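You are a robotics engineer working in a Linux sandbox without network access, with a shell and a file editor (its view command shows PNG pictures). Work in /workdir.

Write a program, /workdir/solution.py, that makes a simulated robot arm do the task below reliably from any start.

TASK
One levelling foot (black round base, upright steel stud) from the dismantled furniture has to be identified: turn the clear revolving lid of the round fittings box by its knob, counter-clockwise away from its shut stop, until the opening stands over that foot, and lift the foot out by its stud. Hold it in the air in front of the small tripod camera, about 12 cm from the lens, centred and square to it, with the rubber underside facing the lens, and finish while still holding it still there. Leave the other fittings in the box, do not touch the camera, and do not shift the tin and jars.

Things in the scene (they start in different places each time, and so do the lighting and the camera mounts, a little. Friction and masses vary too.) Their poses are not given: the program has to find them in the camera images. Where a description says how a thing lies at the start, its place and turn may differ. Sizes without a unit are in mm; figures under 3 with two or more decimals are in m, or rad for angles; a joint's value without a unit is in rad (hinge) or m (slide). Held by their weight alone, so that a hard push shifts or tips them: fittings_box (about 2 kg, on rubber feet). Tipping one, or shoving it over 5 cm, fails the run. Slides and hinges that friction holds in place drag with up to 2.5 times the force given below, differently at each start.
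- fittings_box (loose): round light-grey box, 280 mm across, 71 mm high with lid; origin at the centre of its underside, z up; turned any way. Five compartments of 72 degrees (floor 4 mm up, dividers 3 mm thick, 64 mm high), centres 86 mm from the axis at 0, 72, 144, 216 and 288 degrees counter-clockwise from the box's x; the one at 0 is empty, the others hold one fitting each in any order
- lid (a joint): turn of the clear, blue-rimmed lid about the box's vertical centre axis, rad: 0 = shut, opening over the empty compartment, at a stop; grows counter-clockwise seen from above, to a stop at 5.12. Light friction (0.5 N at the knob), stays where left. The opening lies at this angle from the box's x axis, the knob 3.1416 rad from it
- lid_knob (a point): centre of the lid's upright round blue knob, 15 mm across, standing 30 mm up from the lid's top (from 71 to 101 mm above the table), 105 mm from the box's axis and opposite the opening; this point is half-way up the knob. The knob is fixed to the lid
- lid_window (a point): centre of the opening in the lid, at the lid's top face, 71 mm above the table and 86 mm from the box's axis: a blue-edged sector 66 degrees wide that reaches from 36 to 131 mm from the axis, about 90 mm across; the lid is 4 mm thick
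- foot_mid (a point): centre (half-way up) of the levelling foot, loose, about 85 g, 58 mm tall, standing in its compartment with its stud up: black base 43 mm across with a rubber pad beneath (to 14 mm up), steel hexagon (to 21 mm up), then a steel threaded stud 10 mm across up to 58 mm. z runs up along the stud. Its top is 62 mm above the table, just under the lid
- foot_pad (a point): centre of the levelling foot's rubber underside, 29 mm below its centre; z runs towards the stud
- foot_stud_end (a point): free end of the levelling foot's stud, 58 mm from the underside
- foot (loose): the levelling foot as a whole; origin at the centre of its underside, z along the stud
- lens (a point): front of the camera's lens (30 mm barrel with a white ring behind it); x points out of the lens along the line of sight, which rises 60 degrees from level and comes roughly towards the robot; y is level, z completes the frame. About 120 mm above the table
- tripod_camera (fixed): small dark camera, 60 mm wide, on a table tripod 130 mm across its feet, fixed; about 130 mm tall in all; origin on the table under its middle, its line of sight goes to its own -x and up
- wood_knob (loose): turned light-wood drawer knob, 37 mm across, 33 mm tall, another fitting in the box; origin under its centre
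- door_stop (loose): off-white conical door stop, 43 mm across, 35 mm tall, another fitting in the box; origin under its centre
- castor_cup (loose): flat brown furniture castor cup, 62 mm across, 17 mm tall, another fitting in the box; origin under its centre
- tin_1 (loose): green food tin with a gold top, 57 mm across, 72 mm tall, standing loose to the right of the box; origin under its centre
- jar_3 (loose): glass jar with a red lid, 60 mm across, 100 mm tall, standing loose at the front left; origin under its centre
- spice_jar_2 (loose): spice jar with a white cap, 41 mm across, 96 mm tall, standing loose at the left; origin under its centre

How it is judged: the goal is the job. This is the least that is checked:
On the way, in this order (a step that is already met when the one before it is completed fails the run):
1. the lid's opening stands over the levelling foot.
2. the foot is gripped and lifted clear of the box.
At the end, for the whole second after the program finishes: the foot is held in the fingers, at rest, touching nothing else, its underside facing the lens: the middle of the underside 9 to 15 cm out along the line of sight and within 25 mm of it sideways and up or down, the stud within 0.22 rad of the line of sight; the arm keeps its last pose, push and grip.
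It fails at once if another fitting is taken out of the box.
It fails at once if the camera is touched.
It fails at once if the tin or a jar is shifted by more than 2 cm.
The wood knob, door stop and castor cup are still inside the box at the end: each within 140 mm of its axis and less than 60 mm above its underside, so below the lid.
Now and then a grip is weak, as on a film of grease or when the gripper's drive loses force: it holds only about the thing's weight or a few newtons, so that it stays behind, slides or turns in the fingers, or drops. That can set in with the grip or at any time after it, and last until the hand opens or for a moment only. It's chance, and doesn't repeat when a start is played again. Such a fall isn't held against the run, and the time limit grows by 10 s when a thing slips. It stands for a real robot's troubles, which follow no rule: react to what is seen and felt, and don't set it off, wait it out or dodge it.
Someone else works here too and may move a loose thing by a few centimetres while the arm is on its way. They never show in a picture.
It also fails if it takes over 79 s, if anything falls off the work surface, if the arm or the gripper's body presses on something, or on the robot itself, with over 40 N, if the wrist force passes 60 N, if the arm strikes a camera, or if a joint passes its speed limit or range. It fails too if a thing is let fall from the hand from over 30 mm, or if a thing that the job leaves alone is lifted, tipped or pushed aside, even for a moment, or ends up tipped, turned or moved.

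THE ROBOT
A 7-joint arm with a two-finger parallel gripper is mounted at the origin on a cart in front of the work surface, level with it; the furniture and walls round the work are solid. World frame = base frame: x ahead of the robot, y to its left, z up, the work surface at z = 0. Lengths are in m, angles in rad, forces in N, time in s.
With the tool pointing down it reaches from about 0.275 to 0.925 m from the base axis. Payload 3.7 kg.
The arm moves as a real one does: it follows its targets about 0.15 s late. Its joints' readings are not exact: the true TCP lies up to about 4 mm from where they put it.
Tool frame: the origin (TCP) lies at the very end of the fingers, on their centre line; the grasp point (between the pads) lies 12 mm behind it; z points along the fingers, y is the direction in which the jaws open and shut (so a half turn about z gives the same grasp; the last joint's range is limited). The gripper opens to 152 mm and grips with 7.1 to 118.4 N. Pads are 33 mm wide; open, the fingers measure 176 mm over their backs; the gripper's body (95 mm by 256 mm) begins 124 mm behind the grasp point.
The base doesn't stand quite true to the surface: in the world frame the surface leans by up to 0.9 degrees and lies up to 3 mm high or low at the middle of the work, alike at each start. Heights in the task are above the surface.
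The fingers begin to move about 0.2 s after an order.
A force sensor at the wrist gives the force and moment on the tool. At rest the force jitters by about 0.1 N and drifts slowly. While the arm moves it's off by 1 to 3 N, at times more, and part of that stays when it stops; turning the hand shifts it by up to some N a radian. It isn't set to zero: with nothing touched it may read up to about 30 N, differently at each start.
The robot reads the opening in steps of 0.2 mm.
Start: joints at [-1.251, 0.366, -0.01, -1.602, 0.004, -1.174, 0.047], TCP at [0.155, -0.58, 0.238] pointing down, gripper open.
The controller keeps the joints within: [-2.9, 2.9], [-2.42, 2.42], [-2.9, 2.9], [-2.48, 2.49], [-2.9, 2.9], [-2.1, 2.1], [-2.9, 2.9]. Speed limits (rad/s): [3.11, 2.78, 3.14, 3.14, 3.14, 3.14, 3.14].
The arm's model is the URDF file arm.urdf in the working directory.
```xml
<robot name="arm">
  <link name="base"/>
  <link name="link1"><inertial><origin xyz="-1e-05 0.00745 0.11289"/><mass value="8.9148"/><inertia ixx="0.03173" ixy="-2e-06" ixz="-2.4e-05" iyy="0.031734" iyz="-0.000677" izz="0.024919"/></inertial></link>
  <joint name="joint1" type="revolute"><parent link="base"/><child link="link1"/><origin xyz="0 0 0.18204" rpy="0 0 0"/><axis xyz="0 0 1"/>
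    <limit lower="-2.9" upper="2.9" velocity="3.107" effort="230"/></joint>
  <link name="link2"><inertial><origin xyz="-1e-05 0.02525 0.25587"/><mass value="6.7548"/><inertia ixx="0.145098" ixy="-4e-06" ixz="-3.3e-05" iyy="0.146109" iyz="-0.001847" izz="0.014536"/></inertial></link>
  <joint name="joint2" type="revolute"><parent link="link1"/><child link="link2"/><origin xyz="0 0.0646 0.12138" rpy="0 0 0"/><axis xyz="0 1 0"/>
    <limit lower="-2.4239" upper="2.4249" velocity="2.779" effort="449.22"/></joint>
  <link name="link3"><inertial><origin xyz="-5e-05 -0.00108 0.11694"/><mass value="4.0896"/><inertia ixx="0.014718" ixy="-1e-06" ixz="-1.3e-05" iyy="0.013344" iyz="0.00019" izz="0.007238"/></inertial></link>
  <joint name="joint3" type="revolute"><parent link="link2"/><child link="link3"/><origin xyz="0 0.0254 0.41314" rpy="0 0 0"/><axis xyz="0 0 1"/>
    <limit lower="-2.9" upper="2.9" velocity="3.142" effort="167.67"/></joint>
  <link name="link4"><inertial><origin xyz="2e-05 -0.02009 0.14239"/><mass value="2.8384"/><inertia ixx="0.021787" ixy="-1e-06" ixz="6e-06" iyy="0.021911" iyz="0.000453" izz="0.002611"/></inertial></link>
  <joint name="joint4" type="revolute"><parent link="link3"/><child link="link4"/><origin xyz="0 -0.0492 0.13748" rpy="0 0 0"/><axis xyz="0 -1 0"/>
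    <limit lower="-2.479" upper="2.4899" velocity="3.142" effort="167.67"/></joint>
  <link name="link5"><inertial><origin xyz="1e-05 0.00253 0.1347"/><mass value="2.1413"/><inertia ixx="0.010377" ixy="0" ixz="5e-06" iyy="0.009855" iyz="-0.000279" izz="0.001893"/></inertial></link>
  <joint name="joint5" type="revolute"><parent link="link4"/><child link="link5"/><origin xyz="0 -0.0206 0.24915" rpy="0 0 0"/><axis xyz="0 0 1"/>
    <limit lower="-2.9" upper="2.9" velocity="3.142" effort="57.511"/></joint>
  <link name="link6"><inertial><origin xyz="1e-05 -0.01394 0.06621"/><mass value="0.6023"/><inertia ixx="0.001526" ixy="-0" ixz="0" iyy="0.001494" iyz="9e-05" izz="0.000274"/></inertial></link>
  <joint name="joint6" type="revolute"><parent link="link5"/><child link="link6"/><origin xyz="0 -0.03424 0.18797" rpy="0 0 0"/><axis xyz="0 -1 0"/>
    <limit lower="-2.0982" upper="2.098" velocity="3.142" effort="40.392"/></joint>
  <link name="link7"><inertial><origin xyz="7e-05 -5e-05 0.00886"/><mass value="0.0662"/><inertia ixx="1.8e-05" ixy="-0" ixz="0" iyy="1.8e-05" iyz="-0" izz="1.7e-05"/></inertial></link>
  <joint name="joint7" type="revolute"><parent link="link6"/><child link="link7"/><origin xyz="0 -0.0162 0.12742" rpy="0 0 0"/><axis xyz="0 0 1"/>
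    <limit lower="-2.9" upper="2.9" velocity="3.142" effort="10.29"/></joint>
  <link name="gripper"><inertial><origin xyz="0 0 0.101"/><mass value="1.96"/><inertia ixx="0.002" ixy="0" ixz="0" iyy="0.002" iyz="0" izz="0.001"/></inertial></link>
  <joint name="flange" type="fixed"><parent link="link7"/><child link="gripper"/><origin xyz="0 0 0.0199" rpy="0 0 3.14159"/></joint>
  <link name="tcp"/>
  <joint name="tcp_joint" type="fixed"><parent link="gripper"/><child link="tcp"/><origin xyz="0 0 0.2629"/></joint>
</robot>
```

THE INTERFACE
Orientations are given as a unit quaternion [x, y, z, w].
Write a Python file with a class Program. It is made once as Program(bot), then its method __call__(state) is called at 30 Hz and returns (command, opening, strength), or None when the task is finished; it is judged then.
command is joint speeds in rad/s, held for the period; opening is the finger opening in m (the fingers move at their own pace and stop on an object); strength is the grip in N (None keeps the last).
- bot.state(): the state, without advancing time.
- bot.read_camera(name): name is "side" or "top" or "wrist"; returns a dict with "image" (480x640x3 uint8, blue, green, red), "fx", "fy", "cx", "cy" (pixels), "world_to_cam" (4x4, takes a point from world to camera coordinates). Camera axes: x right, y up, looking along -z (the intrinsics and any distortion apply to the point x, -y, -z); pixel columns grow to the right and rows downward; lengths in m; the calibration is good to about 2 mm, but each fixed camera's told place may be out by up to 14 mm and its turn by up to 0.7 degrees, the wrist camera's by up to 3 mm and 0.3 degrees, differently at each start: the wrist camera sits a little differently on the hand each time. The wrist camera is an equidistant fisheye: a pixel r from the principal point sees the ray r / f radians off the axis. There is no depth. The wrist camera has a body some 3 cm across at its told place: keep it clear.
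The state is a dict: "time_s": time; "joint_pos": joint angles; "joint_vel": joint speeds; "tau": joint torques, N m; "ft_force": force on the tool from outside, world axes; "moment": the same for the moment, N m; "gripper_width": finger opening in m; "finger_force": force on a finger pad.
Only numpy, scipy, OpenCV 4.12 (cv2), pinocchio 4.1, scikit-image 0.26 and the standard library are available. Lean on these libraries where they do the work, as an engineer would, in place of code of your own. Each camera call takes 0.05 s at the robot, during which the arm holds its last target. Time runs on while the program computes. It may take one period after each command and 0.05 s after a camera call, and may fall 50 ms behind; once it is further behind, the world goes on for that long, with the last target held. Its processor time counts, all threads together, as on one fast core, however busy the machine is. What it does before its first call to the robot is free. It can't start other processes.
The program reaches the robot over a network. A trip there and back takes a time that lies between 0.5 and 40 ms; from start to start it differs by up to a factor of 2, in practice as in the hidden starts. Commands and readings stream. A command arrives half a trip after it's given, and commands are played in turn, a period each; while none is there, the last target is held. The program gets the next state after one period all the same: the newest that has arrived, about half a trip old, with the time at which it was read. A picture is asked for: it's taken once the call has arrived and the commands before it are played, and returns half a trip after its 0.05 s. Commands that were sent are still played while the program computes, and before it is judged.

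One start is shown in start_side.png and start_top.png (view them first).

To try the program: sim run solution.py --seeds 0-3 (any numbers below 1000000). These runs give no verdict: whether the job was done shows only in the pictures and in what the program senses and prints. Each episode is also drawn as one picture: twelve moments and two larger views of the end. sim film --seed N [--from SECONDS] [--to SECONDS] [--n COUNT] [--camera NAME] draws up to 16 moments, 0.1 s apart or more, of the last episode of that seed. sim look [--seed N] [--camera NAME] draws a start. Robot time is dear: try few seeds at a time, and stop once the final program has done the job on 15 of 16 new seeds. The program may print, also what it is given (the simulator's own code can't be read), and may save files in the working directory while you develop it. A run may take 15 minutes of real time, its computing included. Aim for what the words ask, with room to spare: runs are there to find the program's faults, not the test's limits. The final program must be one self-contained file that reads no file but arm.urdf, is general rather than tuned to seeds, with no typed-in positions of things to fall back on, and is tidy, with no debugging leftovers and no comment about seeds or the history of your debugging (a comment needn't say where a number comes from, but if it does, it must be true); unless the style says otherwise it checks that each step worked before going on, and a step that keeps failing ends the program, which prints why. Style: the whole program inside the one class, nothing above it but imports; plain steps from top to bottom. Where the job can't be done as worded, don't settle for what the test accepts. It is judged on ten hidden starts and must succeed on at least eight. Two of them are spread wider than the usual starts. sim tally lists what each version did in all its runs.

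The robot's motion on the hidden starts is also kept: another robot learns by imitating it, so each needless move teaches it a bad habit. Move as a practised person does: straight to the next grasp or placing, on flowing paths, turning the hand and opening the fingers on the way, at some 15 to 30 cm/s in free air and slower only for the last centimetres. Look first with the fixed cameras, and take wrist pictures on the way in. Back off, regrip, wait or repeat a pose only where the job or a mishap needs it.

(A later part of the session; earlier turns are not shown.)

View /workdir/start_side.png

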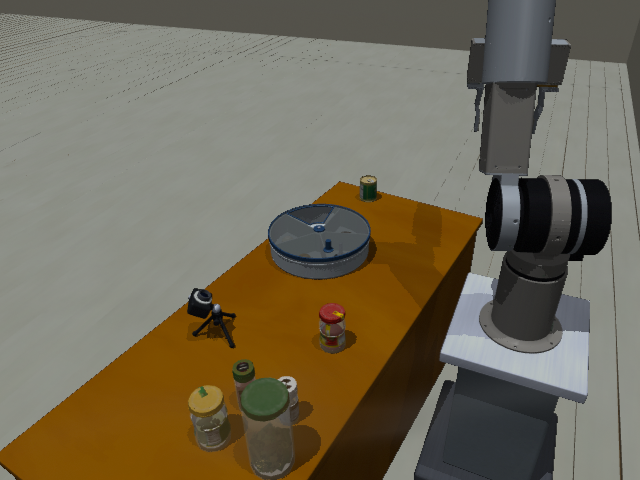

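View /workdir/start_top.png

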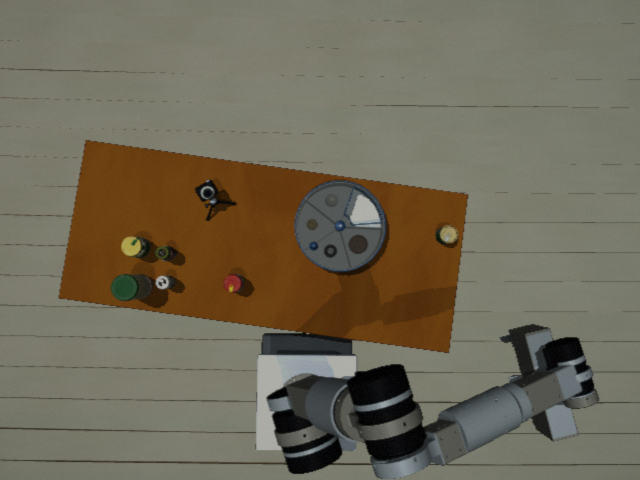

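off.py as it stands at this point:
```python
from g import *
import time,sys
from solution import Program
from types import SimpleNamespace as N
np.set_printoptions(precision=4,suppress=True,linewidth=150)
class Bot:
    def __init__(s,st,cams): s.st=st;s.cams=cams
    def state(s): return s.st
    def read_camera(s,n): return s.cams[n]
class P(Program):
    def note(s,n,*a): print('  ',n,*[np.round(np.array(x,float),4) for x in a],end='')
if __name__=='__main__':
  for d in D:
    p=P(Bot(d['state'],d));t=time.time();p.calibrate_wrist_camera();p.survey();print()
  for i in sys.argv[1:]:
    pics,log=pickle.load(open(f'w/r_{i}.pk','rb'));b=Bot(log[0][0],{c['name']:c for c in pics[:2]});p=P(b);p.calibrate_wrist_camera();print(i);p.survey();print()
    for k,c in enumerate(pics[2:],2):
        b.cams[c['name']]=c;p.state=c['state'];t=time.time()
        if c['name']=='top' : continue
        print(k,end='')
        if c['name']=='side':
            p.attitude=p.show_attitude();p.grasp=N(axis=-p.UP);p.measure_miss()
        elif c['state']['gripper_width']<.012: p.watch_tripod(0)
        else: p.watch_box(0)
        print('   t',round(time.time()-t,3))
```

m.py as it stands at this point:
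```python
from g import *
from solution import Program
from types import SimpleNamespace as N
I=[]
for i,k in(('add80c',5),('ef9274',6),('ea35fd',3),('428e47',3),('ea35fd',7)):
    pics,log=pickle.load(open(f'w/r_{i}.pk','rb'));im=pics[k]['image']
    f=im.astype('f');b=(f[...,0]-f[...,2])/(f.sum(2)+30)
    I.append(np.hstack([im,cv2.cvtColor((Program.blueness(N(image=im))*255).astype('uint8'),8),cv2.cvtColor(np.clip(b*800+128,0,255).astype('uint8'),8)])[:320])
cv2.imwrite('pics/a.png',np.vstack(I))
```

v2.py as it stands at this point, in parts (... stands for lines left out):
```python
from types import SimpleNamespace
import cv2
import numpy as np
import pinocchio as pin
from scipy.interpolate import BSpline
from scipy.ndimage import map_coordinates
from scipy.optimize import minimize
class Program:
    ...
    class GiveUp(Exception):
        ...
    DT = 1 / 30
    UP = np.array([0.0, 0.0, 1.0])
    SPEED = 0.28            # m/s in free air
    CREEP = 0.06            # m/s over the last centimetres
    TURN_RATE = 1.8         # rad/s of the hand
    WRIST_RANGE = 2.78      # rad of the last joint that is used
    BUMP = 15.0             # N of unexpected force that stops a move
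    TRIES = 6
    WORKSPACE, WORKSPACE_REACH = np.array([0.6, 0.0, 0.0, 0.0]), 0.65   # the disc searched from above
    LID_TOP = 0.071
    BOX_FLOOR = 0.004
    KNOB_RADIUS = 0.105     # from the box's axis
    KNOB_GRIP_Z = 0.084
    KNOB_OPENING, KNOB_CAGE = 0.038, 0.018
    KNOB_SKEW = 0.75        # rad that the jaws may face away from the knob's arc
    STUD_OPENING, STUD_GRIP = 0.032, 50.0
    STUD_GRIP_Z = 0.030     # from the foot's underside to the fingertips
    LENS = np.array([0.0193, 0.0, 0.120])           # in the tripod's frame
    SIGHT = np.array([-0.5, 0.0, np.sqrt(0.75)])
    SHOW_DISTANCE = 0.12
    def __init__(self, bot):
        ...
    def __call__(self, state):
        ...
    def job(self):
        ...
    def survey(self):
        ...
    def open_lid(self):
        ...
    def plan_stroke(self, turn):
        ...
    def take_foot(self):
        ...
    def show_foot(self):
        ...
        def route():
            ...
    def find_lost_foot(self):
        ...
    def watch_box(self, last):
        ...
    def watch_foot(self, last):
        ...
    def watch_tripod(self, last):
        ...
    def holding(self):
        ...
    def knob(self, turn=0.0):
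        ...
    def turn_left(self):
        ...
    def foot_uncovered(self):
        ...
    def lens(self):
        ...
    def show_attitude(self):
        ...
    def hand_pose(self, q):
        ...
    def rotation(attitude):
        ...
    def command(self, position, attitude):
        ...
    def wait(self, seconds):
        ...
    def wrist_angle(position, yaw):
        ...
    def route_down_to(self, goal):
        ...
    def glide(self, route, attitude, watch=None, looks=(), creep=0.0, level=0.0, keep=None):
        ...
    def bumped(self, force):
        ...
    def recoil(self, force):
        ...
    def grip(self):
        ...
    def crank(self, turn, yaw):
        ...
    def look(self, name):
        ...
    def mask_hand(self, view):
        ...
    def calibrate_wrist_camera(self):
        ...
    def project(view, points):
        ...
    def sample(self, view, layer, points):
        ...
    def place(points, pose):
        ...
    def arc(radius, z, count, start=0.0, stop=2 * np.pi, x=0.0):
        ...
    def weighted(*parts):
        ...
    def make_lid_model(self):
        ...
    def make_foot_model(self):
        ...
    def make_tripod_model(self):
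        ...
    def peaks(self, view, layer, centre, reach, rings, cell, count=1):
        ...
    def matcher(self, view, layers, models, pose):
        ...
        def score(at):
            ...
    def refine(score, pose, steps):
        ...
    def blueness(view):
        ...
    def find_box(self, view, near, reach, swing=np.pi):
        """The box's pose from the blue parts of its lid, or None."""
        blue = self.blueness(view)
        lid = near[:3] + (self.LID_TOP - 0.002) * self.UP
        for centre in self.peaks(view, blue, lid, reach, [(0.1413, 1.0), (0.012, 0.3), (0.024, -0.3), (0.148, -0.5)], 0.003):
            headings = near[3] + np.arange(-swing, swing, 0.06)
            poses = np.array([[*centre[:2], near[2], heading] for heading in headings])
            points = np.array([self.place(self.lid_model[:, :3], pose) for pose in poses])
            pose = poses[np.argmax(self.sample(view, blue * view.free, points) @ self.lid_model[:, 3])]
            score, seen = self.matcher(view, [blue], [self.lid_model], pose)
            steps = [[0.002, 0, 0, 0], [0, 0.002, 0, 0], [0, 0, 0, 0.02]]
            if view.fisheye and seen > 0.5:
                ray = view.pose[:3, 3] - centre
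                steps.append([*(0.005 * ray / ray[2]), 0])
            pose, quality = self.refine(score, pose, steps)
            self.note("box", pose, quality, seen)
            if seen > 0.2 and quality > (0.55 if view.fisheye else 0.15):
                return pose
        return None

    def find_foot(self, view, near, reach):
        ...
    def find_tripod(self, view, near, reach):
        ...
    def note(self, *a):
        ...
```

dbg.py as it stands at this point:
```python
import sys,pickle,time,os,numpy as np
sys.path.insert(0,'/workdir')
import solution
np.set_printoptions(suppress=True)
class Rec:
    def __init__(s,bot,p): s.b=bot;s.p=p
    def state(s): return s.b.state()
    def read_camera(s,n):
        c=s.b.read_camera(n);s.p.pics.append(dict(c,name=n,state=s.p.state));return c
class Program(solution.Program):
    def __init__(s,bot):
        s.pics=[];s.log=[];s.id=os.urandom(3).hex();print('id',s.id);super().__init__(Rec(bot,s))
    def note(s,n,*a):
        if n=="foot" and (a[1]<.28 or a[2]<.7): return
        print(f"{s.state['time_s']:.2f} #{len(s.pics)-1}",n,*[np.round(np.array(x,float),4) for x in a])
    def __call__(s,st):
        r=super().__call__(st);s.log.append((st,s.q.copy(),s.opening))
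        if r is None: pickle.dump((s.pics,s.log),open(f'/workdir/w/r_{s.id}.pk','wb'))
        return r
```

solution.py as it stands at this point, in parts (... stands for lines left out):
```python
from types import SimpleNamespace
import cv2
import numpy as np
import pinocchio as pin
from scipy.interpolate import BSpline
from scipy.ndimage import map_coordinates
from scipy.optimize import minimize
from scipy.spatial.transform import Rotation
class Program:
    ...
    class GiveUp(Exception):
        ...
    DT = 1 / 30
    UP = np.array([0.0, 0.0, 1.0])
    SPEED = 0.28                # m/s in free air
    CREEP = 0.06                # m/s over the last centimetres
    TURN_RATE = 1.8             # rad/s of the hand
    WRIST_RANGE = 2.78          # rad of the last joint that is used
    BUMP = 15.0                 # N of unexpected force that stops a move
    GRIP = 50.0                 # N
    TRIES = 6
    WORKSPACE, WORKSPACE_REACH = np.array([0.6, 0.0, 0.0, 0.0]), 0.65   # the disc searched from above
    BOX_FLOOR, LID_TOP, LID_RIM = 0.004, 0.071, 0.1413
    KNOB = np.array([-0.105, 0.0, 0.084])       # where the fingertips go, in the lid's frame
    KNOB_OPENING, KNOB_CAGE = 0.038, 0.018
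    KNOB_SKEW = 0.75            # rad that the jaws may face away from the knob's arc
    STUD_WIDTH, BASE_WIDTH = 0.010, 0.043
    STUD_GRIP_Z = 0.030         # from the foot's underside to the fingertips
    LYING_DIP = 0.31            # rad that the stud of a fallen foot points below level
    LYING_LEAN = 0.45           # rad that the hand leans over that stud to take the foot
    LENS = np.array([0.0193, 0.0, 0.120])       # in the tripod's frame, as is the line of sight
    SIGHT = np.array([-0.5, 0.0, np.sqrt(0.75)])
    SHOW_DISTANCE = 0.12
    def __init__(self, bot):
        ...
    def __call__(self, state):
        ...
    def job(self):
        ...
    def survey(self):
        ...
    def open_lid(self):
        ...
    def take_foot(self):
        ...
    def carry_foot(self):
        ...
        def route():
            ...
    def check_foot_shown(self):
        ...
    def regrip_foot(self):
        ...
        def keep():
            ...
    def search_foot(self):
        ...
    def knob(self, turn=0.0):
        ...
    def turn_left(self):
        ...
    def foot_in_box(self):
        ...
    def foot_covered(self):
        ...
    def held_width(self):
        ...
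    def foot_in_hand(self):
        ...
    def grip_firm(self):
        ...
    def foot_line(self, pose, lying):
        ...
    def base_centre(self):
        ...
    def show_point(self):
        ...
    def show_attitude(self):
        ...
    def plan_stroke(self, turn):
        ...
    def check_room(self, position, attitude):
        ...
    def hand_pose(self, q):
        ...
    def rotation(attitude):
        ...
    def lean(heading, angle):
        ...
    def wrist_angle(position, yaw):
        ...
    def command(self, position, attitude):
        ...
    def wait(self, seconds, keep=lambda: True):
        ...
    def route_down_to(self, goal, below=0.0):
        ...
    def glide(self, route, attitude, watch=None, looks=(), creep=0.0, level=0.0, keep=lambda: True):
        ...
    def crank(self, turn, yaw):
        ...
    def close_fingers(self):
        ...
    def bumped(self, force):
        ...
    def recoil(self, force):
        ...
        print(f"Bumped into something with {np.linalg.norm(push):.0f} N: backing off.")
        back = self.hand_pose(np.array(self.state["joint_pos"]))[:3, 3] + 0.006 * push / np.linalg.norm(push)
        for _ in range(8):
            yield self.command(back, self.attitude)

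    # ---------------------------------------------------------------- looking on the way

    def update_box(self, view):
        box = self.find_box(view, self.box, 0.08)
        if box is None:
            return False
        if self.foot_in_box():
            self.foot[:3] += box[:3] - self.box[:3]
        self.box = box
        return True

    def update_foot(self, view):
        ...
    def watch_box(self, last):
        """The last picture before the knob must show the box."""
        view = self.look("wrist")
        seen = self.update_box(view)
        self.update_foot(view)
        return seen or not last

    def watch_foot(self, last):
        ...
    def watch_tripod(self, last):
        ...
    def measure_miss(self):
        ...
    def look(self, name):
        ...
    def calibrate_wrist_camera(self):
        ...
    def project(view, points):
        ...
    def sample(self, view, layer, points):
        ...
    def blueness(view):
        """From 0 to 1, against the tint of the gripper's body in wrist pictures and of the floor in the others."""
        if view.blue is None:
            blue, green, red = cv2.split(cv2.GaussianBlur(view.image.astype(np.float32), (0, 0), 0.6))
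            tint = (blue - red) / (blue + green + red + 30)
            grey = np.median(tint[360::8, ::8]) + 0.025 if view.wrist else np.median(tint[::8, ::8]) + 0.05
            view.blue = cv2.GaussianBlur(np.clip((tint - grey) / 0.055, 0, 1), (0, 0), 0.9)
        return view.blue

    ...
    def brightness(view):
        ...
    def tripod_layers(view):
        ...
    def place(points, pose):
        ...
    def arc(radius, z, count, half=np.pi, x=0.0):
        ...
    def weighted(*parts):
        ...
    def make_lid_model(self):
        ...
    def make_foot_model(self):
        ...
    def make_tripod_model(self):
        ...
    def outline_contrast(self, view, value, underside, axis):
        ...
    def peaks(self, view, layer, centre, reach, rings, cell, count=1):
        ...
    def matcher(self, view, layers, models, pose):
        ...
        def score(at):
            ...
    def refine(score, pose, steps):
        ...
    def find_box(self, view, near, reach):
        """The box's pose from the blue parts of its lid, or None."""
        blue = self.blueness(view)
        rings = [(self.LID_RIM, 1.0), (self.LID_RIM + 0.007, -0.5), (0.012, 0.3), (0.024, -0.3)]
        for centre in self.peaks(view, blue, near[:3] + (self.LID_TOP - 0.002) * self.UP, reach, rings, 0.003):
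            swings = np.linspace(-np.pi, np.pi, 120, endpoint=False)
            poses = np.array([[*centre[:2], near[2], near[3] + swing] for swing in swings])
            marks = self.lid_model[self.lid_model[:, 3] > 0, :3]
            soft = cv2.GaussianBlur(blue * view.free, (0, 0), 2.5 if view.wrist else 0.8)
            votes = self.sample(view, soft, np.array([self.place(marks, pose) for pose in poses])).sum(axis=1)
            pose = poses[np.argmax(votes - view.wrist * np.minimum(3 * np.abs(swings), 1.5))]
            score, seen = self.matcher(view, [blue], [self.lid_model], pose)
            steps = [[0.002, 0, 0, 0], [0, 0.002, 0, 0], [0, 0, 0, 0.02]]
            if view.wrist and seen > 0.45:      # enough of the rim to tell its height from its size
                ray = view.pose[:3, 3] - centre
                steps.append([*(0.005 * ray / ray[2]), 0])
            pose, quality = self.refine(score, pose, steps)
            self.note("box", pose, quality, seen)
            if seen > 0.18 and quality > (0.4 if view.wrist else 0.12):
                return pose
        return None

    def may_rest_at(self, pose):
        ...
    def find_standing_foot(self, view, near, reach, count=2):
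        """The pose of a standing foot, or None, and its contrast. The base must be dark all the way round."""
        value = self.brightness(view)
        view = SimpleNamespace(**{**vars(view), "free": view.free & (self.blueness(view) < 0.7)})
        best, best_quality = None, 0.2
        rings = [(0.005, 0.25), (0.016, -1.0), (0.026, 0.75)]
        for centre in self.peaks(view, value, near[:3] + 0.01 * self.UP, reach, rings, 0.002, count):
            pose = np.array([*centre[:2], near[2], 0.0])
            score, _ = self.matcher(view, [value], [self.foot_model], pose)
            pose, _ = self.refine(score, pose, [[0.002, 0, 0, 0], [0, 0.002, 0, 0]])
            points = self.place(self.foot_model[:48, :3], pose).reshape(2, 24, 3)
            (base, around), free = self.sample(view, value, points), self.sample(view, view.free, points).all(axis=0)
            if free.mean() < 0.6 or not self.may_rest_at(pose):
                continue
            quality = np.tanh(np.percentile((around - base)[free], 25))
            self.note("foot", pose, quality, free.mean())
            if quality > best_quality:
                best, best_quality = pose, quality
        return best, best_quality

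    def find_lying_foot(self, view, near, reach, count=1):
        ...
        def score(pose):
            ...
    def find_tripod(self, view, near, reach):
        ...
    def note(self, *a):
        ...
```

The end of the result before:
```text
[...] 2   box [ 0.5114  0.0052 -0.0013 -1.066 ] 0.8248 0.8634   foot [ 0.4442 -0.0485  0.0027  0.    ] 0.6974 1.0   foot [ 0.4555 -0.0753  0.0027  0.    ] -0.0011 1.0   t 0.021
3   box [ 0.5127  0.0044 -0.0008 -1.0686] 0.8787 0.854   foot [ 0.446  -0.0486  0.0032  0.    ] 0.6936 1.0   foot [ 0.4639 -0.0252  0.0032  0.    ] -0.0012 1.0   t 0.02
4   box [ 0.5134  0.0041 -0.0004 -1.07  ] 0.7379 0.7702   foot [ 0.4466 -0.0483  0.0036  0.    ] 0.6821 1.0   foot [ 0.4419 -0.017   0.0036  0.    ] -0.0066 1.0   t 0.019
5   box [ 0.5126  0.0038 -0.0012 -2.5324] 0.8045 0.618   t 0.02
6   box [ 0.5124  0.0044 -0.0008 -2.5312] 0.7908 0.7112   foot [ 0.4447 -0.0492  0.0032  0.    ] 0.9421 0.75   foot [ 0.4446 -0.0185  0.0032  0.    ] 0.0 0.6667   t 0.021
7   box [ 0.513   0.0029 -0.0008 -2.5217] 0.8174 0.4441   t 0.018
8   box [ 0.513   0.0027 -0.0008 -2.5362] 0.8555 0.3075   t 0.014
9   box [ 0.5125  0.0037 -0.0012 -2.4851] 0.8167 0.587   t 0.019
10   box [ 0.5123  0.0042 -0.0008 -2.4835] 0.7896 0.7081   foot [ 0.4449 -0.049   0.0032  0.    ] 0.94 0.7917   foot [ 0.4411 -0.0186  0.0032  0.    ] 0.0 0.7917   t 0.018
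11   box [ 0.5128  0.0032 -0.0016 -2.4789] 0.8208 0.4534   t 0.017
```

```bash
cd /workdir; cat > m.py <<'E'
from off import *
I=[]
for i,k in(('16978.81',2),('3f825e',3),('ea35fd',3),('16978.74',5)):
    pics,log=pickle.load(open(f'w/r_{i}.pk','rb'));b=Bot(log[0][0],{c['name']:c for c in pics[:2]});p=P(b);p.calibrate_wrist_camera()
    b.cams['wrist']=pics[k];p.state=pics[k]['state'];v=p.look('wrist');bl=(p.blueness(v)*255).astype('uint8')
    I.append(np.hstack([v.image,np.dstack([bl,bl,np.maximum(bl,100-100*v.free)])])[:320])
cv2.imwrite('pics/a.png',np.vstack(I))
E
python3 m.py
```

View /workdir/pics/a.png

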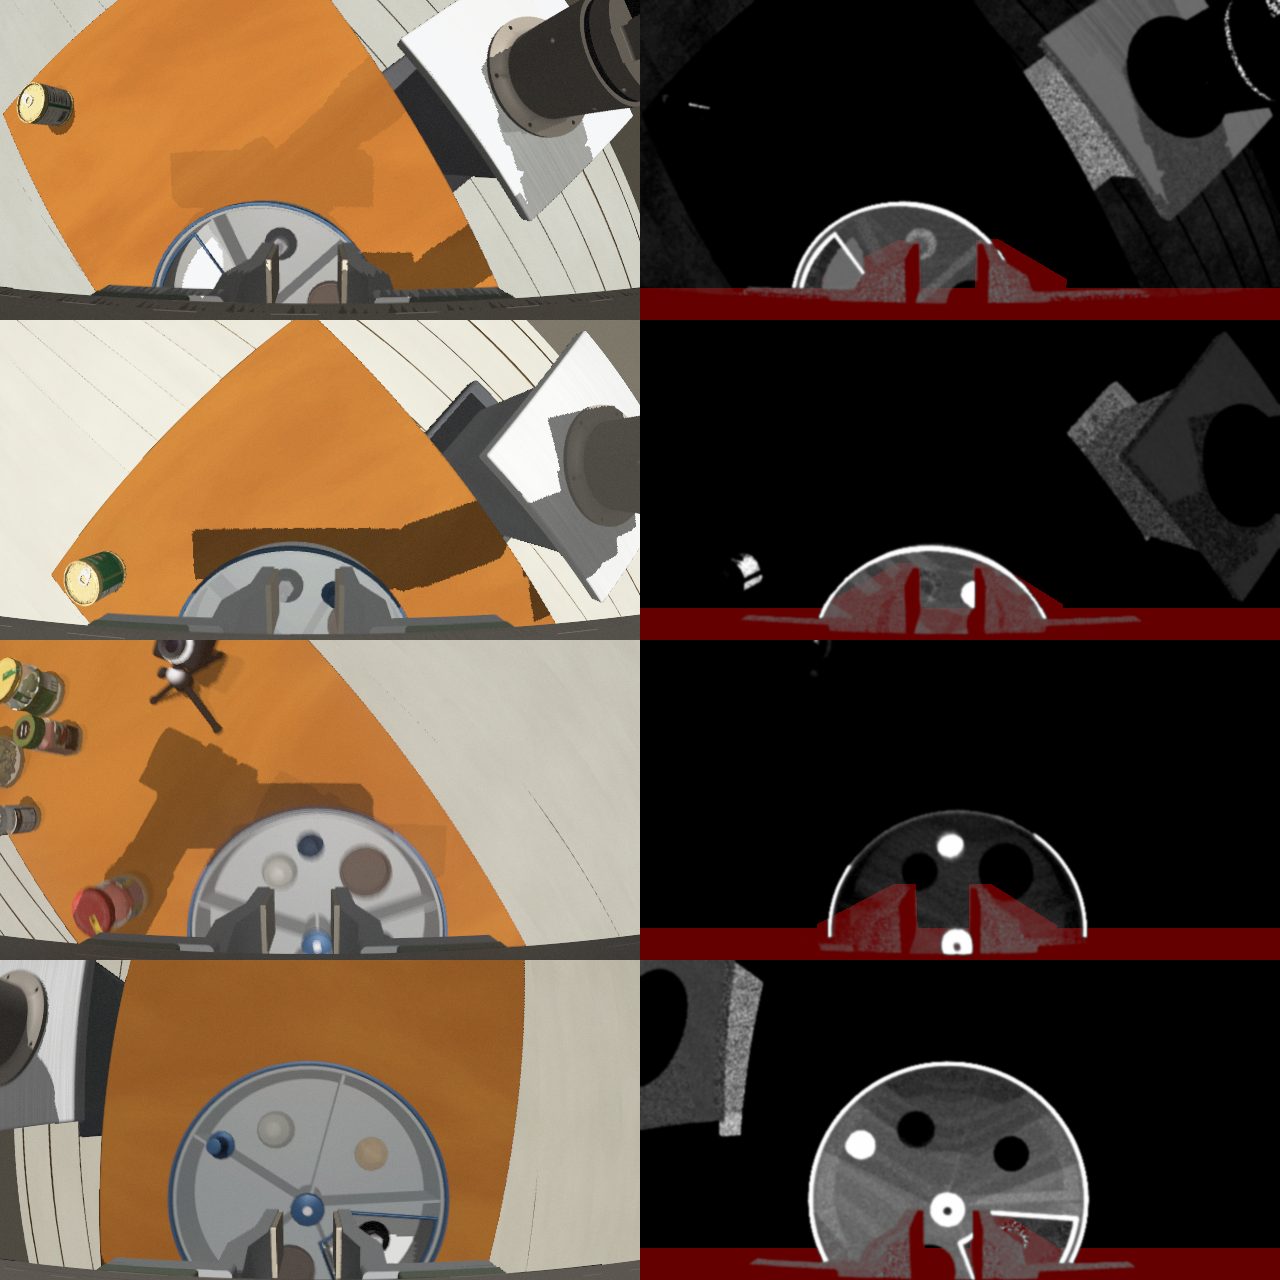

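```bash
cd /workdir; python3 - <<'E'
s=open('solution.py').read()
def R(a,b):
    global s
    assert s.count(a)==1,a
    s=s.replace(a,b)
R("+ 0.025 if view.wrist","+ 0.045 if view.wrist")
R('''            marks = self.lid_model[self.lid_model[:, 3] > 0, :3]
            soft = cv2.GaussianBlur(blue * view.free, (0, 0), 2.5 if view.wrist else 0.8)
            votes = self.sample(view, soft, np.array([self.place(marks, pose) for pose in poses])).sum(axis=1)
            pose = poses[np.argmax(votes - view.wrist * np.minimum(3 * np.abs(swings), 1.5))]
''','''            points = np.array([self.place(self.lid_model[:, :3], pose) for pose in poses])
            votes = self.sample(view, blue * view.free, points) @ self.lid_model[:, 3]
            pose = poses[np.argmax(votes - view.wrist * np.minimum(3 * np.abs(swings), 1.5))]
''')
R("np.pi, 120, endpoint","np.pi, 180, endpoint")
R('''            if seen > 0.18 and quality > (0.4 if view.wrist else 0.12):
''','''            needed = 0.12 if not view.wrist else 0.4 if abs(pose[3] - near[3]) < 0.06 else 0.62
            if seen > 0.18 and quality > needed:
''')
R("best, best_quality = None, 0.2\n","best, best_quality = None, 0.25\n")
R('''    def update_box(self, view):
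''','''    def update_box(self, view, lid_turned=True):
        """Refits the box and moves a foot inside it along; until the lid is turned, it shows the box's turn too."""
''')
R('''            self.foot[:3] += box[:3] - self.box[:3]
''','''            swing = 0.0 if lid_turned else box[3] - self.box[3]
            self.foot[:3] = self.place(self.foot[:3] - self.box[:3], [*box[:3], swing])
''')
R("seen = self.update_box(view)","seen = self.update_box(view, lid_turned=False)")
open('solution.py','w').write(s)
E
OMP_NUM_THREADS=1 python3 off.py ef9274 ea35fd 428e47 3f825e 16978.81 16978.70 | grep -v "^[0-9]*   \(tripod\|t \|miss\)" | sed 1,12d | cut -c1-125
sed -i 's/if n=="foot" and (a\[1\]<.28 or a\[2\]<.7): return/if n in("foot","lying") and a[1]<.2: return/' dbg.py
sim run dbg.py --seeds 3,5,13,15 | tee -a runs.txt
```

```text
ef9274
   box [ 0.5202 -0.0401  0.     -1.2309] 0.2775 1.0   foot [0.5638 0.0343 0.004  0.    ] 0.3781 1.0   tripod [0.5824 0.3077 0
2   box [ 0.5014 -0.0513  0.0019 -1.2132] 0.8972 0.7174   foot [0.5426 0.0221 0.0059 0.    ] 0.5073 1.0   foot [0.5232 0.0433
3   box [ 0.5029 -0.0521  0.0026 -1.2142] 0.9391 0.854   foot [0.5444 0.0222 0.0066 0.    ] 0.516 1.0   foot [ 0.5586 -0.0026
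4   box [ 0.5036 -0.0521  0.0031 -1.2159] 0.9565 0.8137   foot [0.545  0.0225 0.0071 0.    ] 0.5228 1.0   foot [ 0.5577 -0.00
5   box [ 0.503  -0.0515  0.0013  1.0611] 0.9254 0.6242   foot [ 0.4028 -0.0296  0.0053  0.    ] -0.0004 0.75   t 0.024
6   box [ 0.5032 -0.052   0.0013  1.0582] 0.9555 0.3385   t 0.019
7   box [ 0.5032 -0.0525  0.0018  1.0604] 0.915 0.4658   t 0.02
8   box [ 0.5032 -0.0527  0.0017  1.0645] 0.9124 0.5217   t 0.02
9   box [ 0.5009 -0.0521  0.0019  1.0571] 0.9473 0.4969   foot [ 0.4599 -0.0637  0.0059  0.    ] -0.0063 0.75   t 0.022
10   box [ 0.5002 -0.0511  0.0019  1.0603] 0.9727 0.3106   t 0.021
11   box [ 0.5026 -0.0527  0.0027  1.0587] 0.9248 0.6398   t 0.021
12   box [ 0.5034 -0.0524  0.0027  1.0617] 0.9584 0.3447   t 0.016
ea35fd
   box [ 0.5284  0.0336  0.     -2.2951] 0.2332 1.0   foot [ 0.5634 -0.0414  0.004   0.    ] 0.4724 1.0   foot [0.5458 0.1145
2   box [ 0.5308  0.0255  0.0004 -2.2728] 0.6634 0.6211   foot [ 0.5668 -0.0489  0.0044  0.    ] 0.4379 1.0   foot [ 0.5359 -
3   box [ 0.5326  0.0239  0.0004 -2.2746] 0.564 0.3882   t 0.022
4   box [ 0.5313  0.0214  0.0004 -2.2822] 0.979 0.2671   t 0.017
5   box [ 0.5313  0.0214  0.0004 -2.2829] 0.9773 0.2702   t 0.016
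6   box [ 0.5313  0.0211  0.0004 -2.2837] 0.9719 0.2764   t 0.016
7   box [ 0.5317  0.0185  0.0016 -1.1421] 0.6891 0.5745   foot [0.6331 0.0295 0.0056 0.    ] -0.0034 1.0   foot [0.6099 0.026
8   box [ 0.5292  0.0216 -0.0007 -1.147 ] 0.9064 0.6925   foot [0.6256 0.0413 0.0033 0.    ] -0.007 1.0   foot [0.6094 0.0238
428e47
   box [ 0.5569 -0.1382  0.      2.3532] 0.3351 1.0   foot [ 0.638 -0.16   0.004  0.   ] 0.4451 1.0   foot [ 0.5721 -0.2338  
2   box [ 0.5538 -0.1519  0.0021  2.3631] 0.8605 0.472   foot [ 0.6343 -0.1738  0.0061  0.    ] 0.5321 0.875   foot [ 0.6157 
3   box [ 0.5545 -0.1531  0.0021  2.3521] 0.8663 0.3509   foot [ 0.6351 -0.1747  0.0061  0.    ] 0.5224 1.0   foot [ 0.6245 -
4   box [ 0.5547 -0.1534  0.0021  2.3492] 0.9457 0.3043   foot [ 0.6589 -0.1594  0.0061  0.    ] -0.0046 0.6667   t 0.021
5   box [ 0.5558 -0.153   0.0027 -0.2429] 0.9099 0.6925   foot [ 0.4567 -0.1398  0.0067  0.    ] -0.0032 0.7917   foot [ 0.47
6   box [ 0.5559 -0.1536  0.0023 -0.2472] 0.9211 0.705   foot [ 0.4781 -0.1841  0.0063  0.    ] -0.0119 1.0   foot [ 0.4503 -
3f825e
   box [ 0.5014 -0.1954  0.      0.2569] 0.3179 1.0   foot [ 0.4428 -0.2596  0.004   0.    ] 0.4001 1.0   foot [ 0.5642 -0.23
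2   box [ 0.5524 -0.2284  0.      0.2569] 0.0 0.0   t 0.019
3   box [ 0.4996 -0.1785  0.      0.264 ] 0.9409 0.1894   foot [ 0.4217 -0.2226  0.004   0.    ] -0.0032 0.875   t 0.02
4   box [ 0.5004 -0.1796  0.      0.2569] 0.9772 0.3168   foot [ 0.4519 -0.2709  0.004   0.    ] -0.0003 0.75   t 0.021
5   box [ 0.5004 -0.1809  0.0026 -2.2858] 0.9675 0.6304   foot [ 0.5044 -0.0958  0.0066  0.    ] 0.035 1.0   foot [ 0.5559 -0
6   box [ 0.4998 -0.1802  0.0025 -2.2911] 0.9313 0.7081   foot [ 0.5063 -0.093   0.0065  0.    ] 0.0274 1.0   foot [ 0.4764 -
16978.81
   box [ 0.5115  0.0054  0.     -1.0866] 0.2416 1.0   foot [ 0.444  -0.0463  0.004   0.    ] 0.5352 1.0   foot [0.5948 0.0131
2   box [ 0.5112  0.0061  0.     -1.0712] 0.9039 0.2671   foot [ 0.4438 -0.0481  0.004   0.    ] 0.6867 0.7083   foot [ 0.451
3   box [ 0.5128  0.0051 -0.0003 -1.0694] 0.9071 0.7205   foot [ 0.4455 -0.0479  0.0037  0.    ] 0.6891 1.0   foot [ 0.4704 -
4   box [ 0.5134  0.0049  0.0004 -1.0705] 0.9211 0.8075   foot [ 0.4465 -0.0474  0.0044  0.    ] 0.6802 1.0   foot [ 0.4433 -
5   box [ 0.5125  0.0035 -0.0011 -2.4879] 0.951 0.6677   foot [0.4388 0.0434 0.0029 0.    ] 0.0023 1.0   foot [0.4568 0.0575 
6   box [ 0.5119  0.0043 -0.0007 -2.4848] 0.9335 0.6894   foot [0.4412 0.0634 0.0033 0.    ] -0.0063 1.0   foot [0.4625 0.091
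7   box [ 0.5118  0.0047 -0.0009 -2.4819] 0.9345 0.6677   foot [0.4513 0.062  0.0031 0.    ] -0.0106 1.0   foot [0.4679 0.086
16978.70
   box [0.5364 0.0433 0.     2.719 ] 0.3038 1.0   foot [ 0.4771 -0.0162  0.004   0.    ] 0.4805 1.0   foot [0.5671 0.1311 0.0
2   box [ 0.5438  0.0205 -0.0008  2.7358] 0.8779 0.7205   foot [ 0.5165 -0.0306  0.0032  0.    ] -0.0133 1.0   t 0.023
3   box [ 0.5449  0.0188 -0.0008  2.7341] 0.9171 0.3975   t 0.019
4   box [ 0.5452  0.0184 -0.0008  2.731 ] 0.9698 0.3323   t 0.017
5   box [0.547  0.0193 0.0001 3.9386] 0.8869 0.5901   t 0.021
6   box [0.5462 0.0203 0.0011 3.9341] 0.8899 0.6894   t 0.022
7   box [0.5458 0.0207 0.0013 3.9373] 0.8966 0.6646   foot [ 0.5957 -0.0238  0.0053  0.    ] -0.001 0.6667   t 0.021
seed 3: ran (13.47 s, 0.09 s of it while the program computed)
  peaks (forces smoothed over 0.04 s; joint_speed as a share of its limit): {'wrist_N': 5.85, 'joint_speed': 0.51}
  printed:
    id c8e91c
    0.00 #1 box [ 0.5014 -0.1954  0.      0.2569] 0.3179 1.0
    0.00 #1 foot [ 0.4428 -0.2596  0.004   0.    ] 0.4001 1.0
    0.00 #1 tripod [0.5782 0.3    0.     0.3801] 0.5272
    1.62 #2 box [ 0.5524 -0.2284  0.      0.2569] 0.0 0.0124
    2.04 #3 box [ 0.4997 -0.1789  0.      0.2583] 0.9443 0.2205
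    2.42 #4 box [ 0.5003 -0.1795  0.      0.2599] 0.9779 0.3137
    7.04 #5 box [ 0.5003 -0.1807  0.0024  3.9915] 0.9617 0.677
    7.04 #5 left -0.0171
    7.43 #6 box [ 0.4998 -0.1802  0.0026  3.9899] 0.931 0.7174
    7.43 #6 foot [ 0.4421 -0.2441  0.0066  0.    ] 0.888 0.875
    7.43 #6 left -0.012
    10.42 #7 tripod [0.5742 0.3109 0.     0.3758] 0.8796
    10.97 #8 tripod [0.5774 0.31   0.     0.3574] 0.8678
    12.02 #9 miss [-0.0028 -0.0014  0.    ] 0.5023 0.6901 [0.0081 0.0004 0.0049]
    Done: the foot is held still in front of the lens.
seed 5: ran (17.16 s, 0.08 s of it while the program computed)
  peaks (forces smoothed over 0.04 s; joint_speed as a share of its limit): {'wrist_N': 3.97, 'joint_speed': 0.6}
  printed:
    id 4db5e9
    0.00 #1 box [ 0.5115  0.0054  0.     -1.0866] 0.2416 1.0
    0.00 #1 foot [ 0.444  -0.0463  0.004   0.    ] 0.5352 1.0
    0.00 #1 tripod [0.6227 0.2104 0.     0.2169] 0.5736
    2.72 #2 box [ 0.5115  0.0051 -0.0008 -1.0683] 0.9147 0.8447
    2.72 #2 foot [ 0.4447 -0.0487  0.0032  0.    ] 0.6997 1.0
    3.13 #3 box [ 0.5128  0.0043 -0.0001 -1.0696] 0.9456 0.8851
    3.13 #3 foot [ 0.446  -0.0488  0.0039  0.    ] 0.6856 1.0
    3.52 #4 box [ 0.5134  0.0041 -0.0001 -1.0714] 0.9649 0.7702
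    3.52 #4 foot [ 0.4468 -0.048   0.0039  0.    ] 0.6804 1.0
    11.61 #5 box [ 0.5125  0.0041 -0.0007  3.7497] 0.9581 0.6894
    11.61 #5 left 0.0558
    11.99 #6 box [ 0.5121  0.0046 -0.0003  3.753 ] 0.9362 0.705
    11.99 #6 foot [ 0.4452 -0.0486  0.0037  0.    ] 0.9341 0.8333
    11.99 #6 left 0.0604
    14.11 #7 tripod [0.6006 0.1633 0.     0.5074] 0.0736
    14.62 #8 tripod [0.6212 0.2096 0.     0.2396] 0.9385
    15.71 #9 miss [-0.0034 -0.0013 -0.0004] 0.4868 0.6827 [0.0038 0.0017 0.0001]
    Done: the foot is held still in front of the lens.
seed 13: ran (12.79 s, 0.08 s of it while the program computed)
  peaks (forces smoothed over 0.04 s; joint_speed as a share of its limit): {'wrist_N': 7.52, 'joint_speed': 0.59}
  printed:
    id 2d3f20
    0.00 #1 box [ 0.5202 -0.0401  0.     -1.2309] 0.2775 1.0
    0.00 #1 foot [0.5638 0.0343 0.004  0.    ] 0.3781 1.0
    0.00 #1 tripod [0.5824 0.3077 0.     0.1299] 0.4324
    2.65 #2 box [ 0.5019 -0.0516  0.0019 -1.2141] 0.9052 0.7236
    2.65 #2 foot [0.5431 0.022  0.0059 0.    ] 0.516 1.0
    3.03 #3 box [ 0.5031 -0.0522  0.0026 -1.215 ] 0.9417 0.9068
    3.03 #3 foot [0.5445 0.0221 0.0066 0.    ] 0.5152 1.0
    3.42 #4 box [ 0.5036 -0.0521  0.0031 -1.2159] 0.9577 0.7702
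    3.42 #4 foot [0.5449 0.0223 0.0071 0.    ] 0.5222 1.0
    7.23 #5 box [ 0.503  -0.0516  0.0014  1.0601] 0.9061 0.5559
    7.23 #5 foot [0.5451 0.0231 0.0054 0.    ] 0.8167 1.0
    7.23 #5 left -0.0019
    7.62 #6 box [ 0.5033 -0.0521  0.0014  1.0597] 0.9565 0.3385
    7.62 #6 foot [0.5451 0.0228 0.0054 0.    ] 0.8025 0.8333
    7.62 #6 left 0.002
    9.78 #7 tripod [ 0.5742  0.2572  0.     -0.138 ] 0.0371
    10.29 #8 tripod [0.5615 0.2939 0.     0.1544] 0.8244
    11.34 #9 miss [-0.0032 -0.0009 -0.0009] 0.4876 0.608 [-0.0016 -0.0003 -0.0006]
    Done: the foot is held still in front of the lens.
seed 15: ran (12.9 s, 0.09 s of it while the program computed)
  peaks (forces smoothed over 0.04 s; joint_speed as a share of its limit): {'wrist_N': 3.89, 'joint_speed': 0.31}
  printed:
    id 514436
    0.00 #1 box [ 0.5284  0.0336  0.     -2.2951] 0.2332 1.0
    0.00 #1 foot [ 0.5634 -0.0414  0.004   0.    ] 0.4724 1.0
    0.00 #1 tripod [0.6281 0.3495 0.     0.3074] 0.4607
    2.99 #2 box [ 0.531   0.0249  0.0007 -2.2719] 0.688 0.5932
    2.99 #2 foot [ 0.5671 -0.0495  0.0047  0.    ] 0.4334 1.0
    3.41 #3 box [ 0.5324  0.0236  0.0007 -2.2767] 0.5899 0.3665
    3.79 #4 box [ 0.5313  0.0213  0.0007 -2.2835] 0.9747 0.2981
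    6.97 #5 box [ 0.5313  0.0179  0.0015 -1.1383] 0.6852 0.6056
    6.97 #5 foot [ 0.5667 -0.0554  0.0055  0.    ] 0.7992 0.625
    6.97 #5 left 0.0181
    7.33 #6 box [ 0.5293  0.0216 -0.0008 -1.1447] 0.9034 0.6832
    7.33 #6 foot [ 0.5649 -0.0532  0.0032  0.    ] 0.7351 0.9167
    7.33 #6 left 0.0175
    9.88 #7 tripod [0.6285 0.339  0.     0.3215] 0.7024
    10.37 #8 tripod [0.6305 0.3384 0.     0.3231] 0.6826
    11.45 #9 miss [ 0.      0.0005 -0.0007] 0.5309 0.6748 [-0.0025  0.004  -0.0072]
    Done: the foot is held still in front of the lens.
seed 3 drawn, picture: /workdir/pics/film_34_3.png
seed 5 drawn, picture: /workdir/pics/film_34_5.png
seed 13 drawn, picture: /workdir/pics/film_34_13.png
seed 15 drawn, picture: /workdir/pics/film_34_15.png
4 run
```

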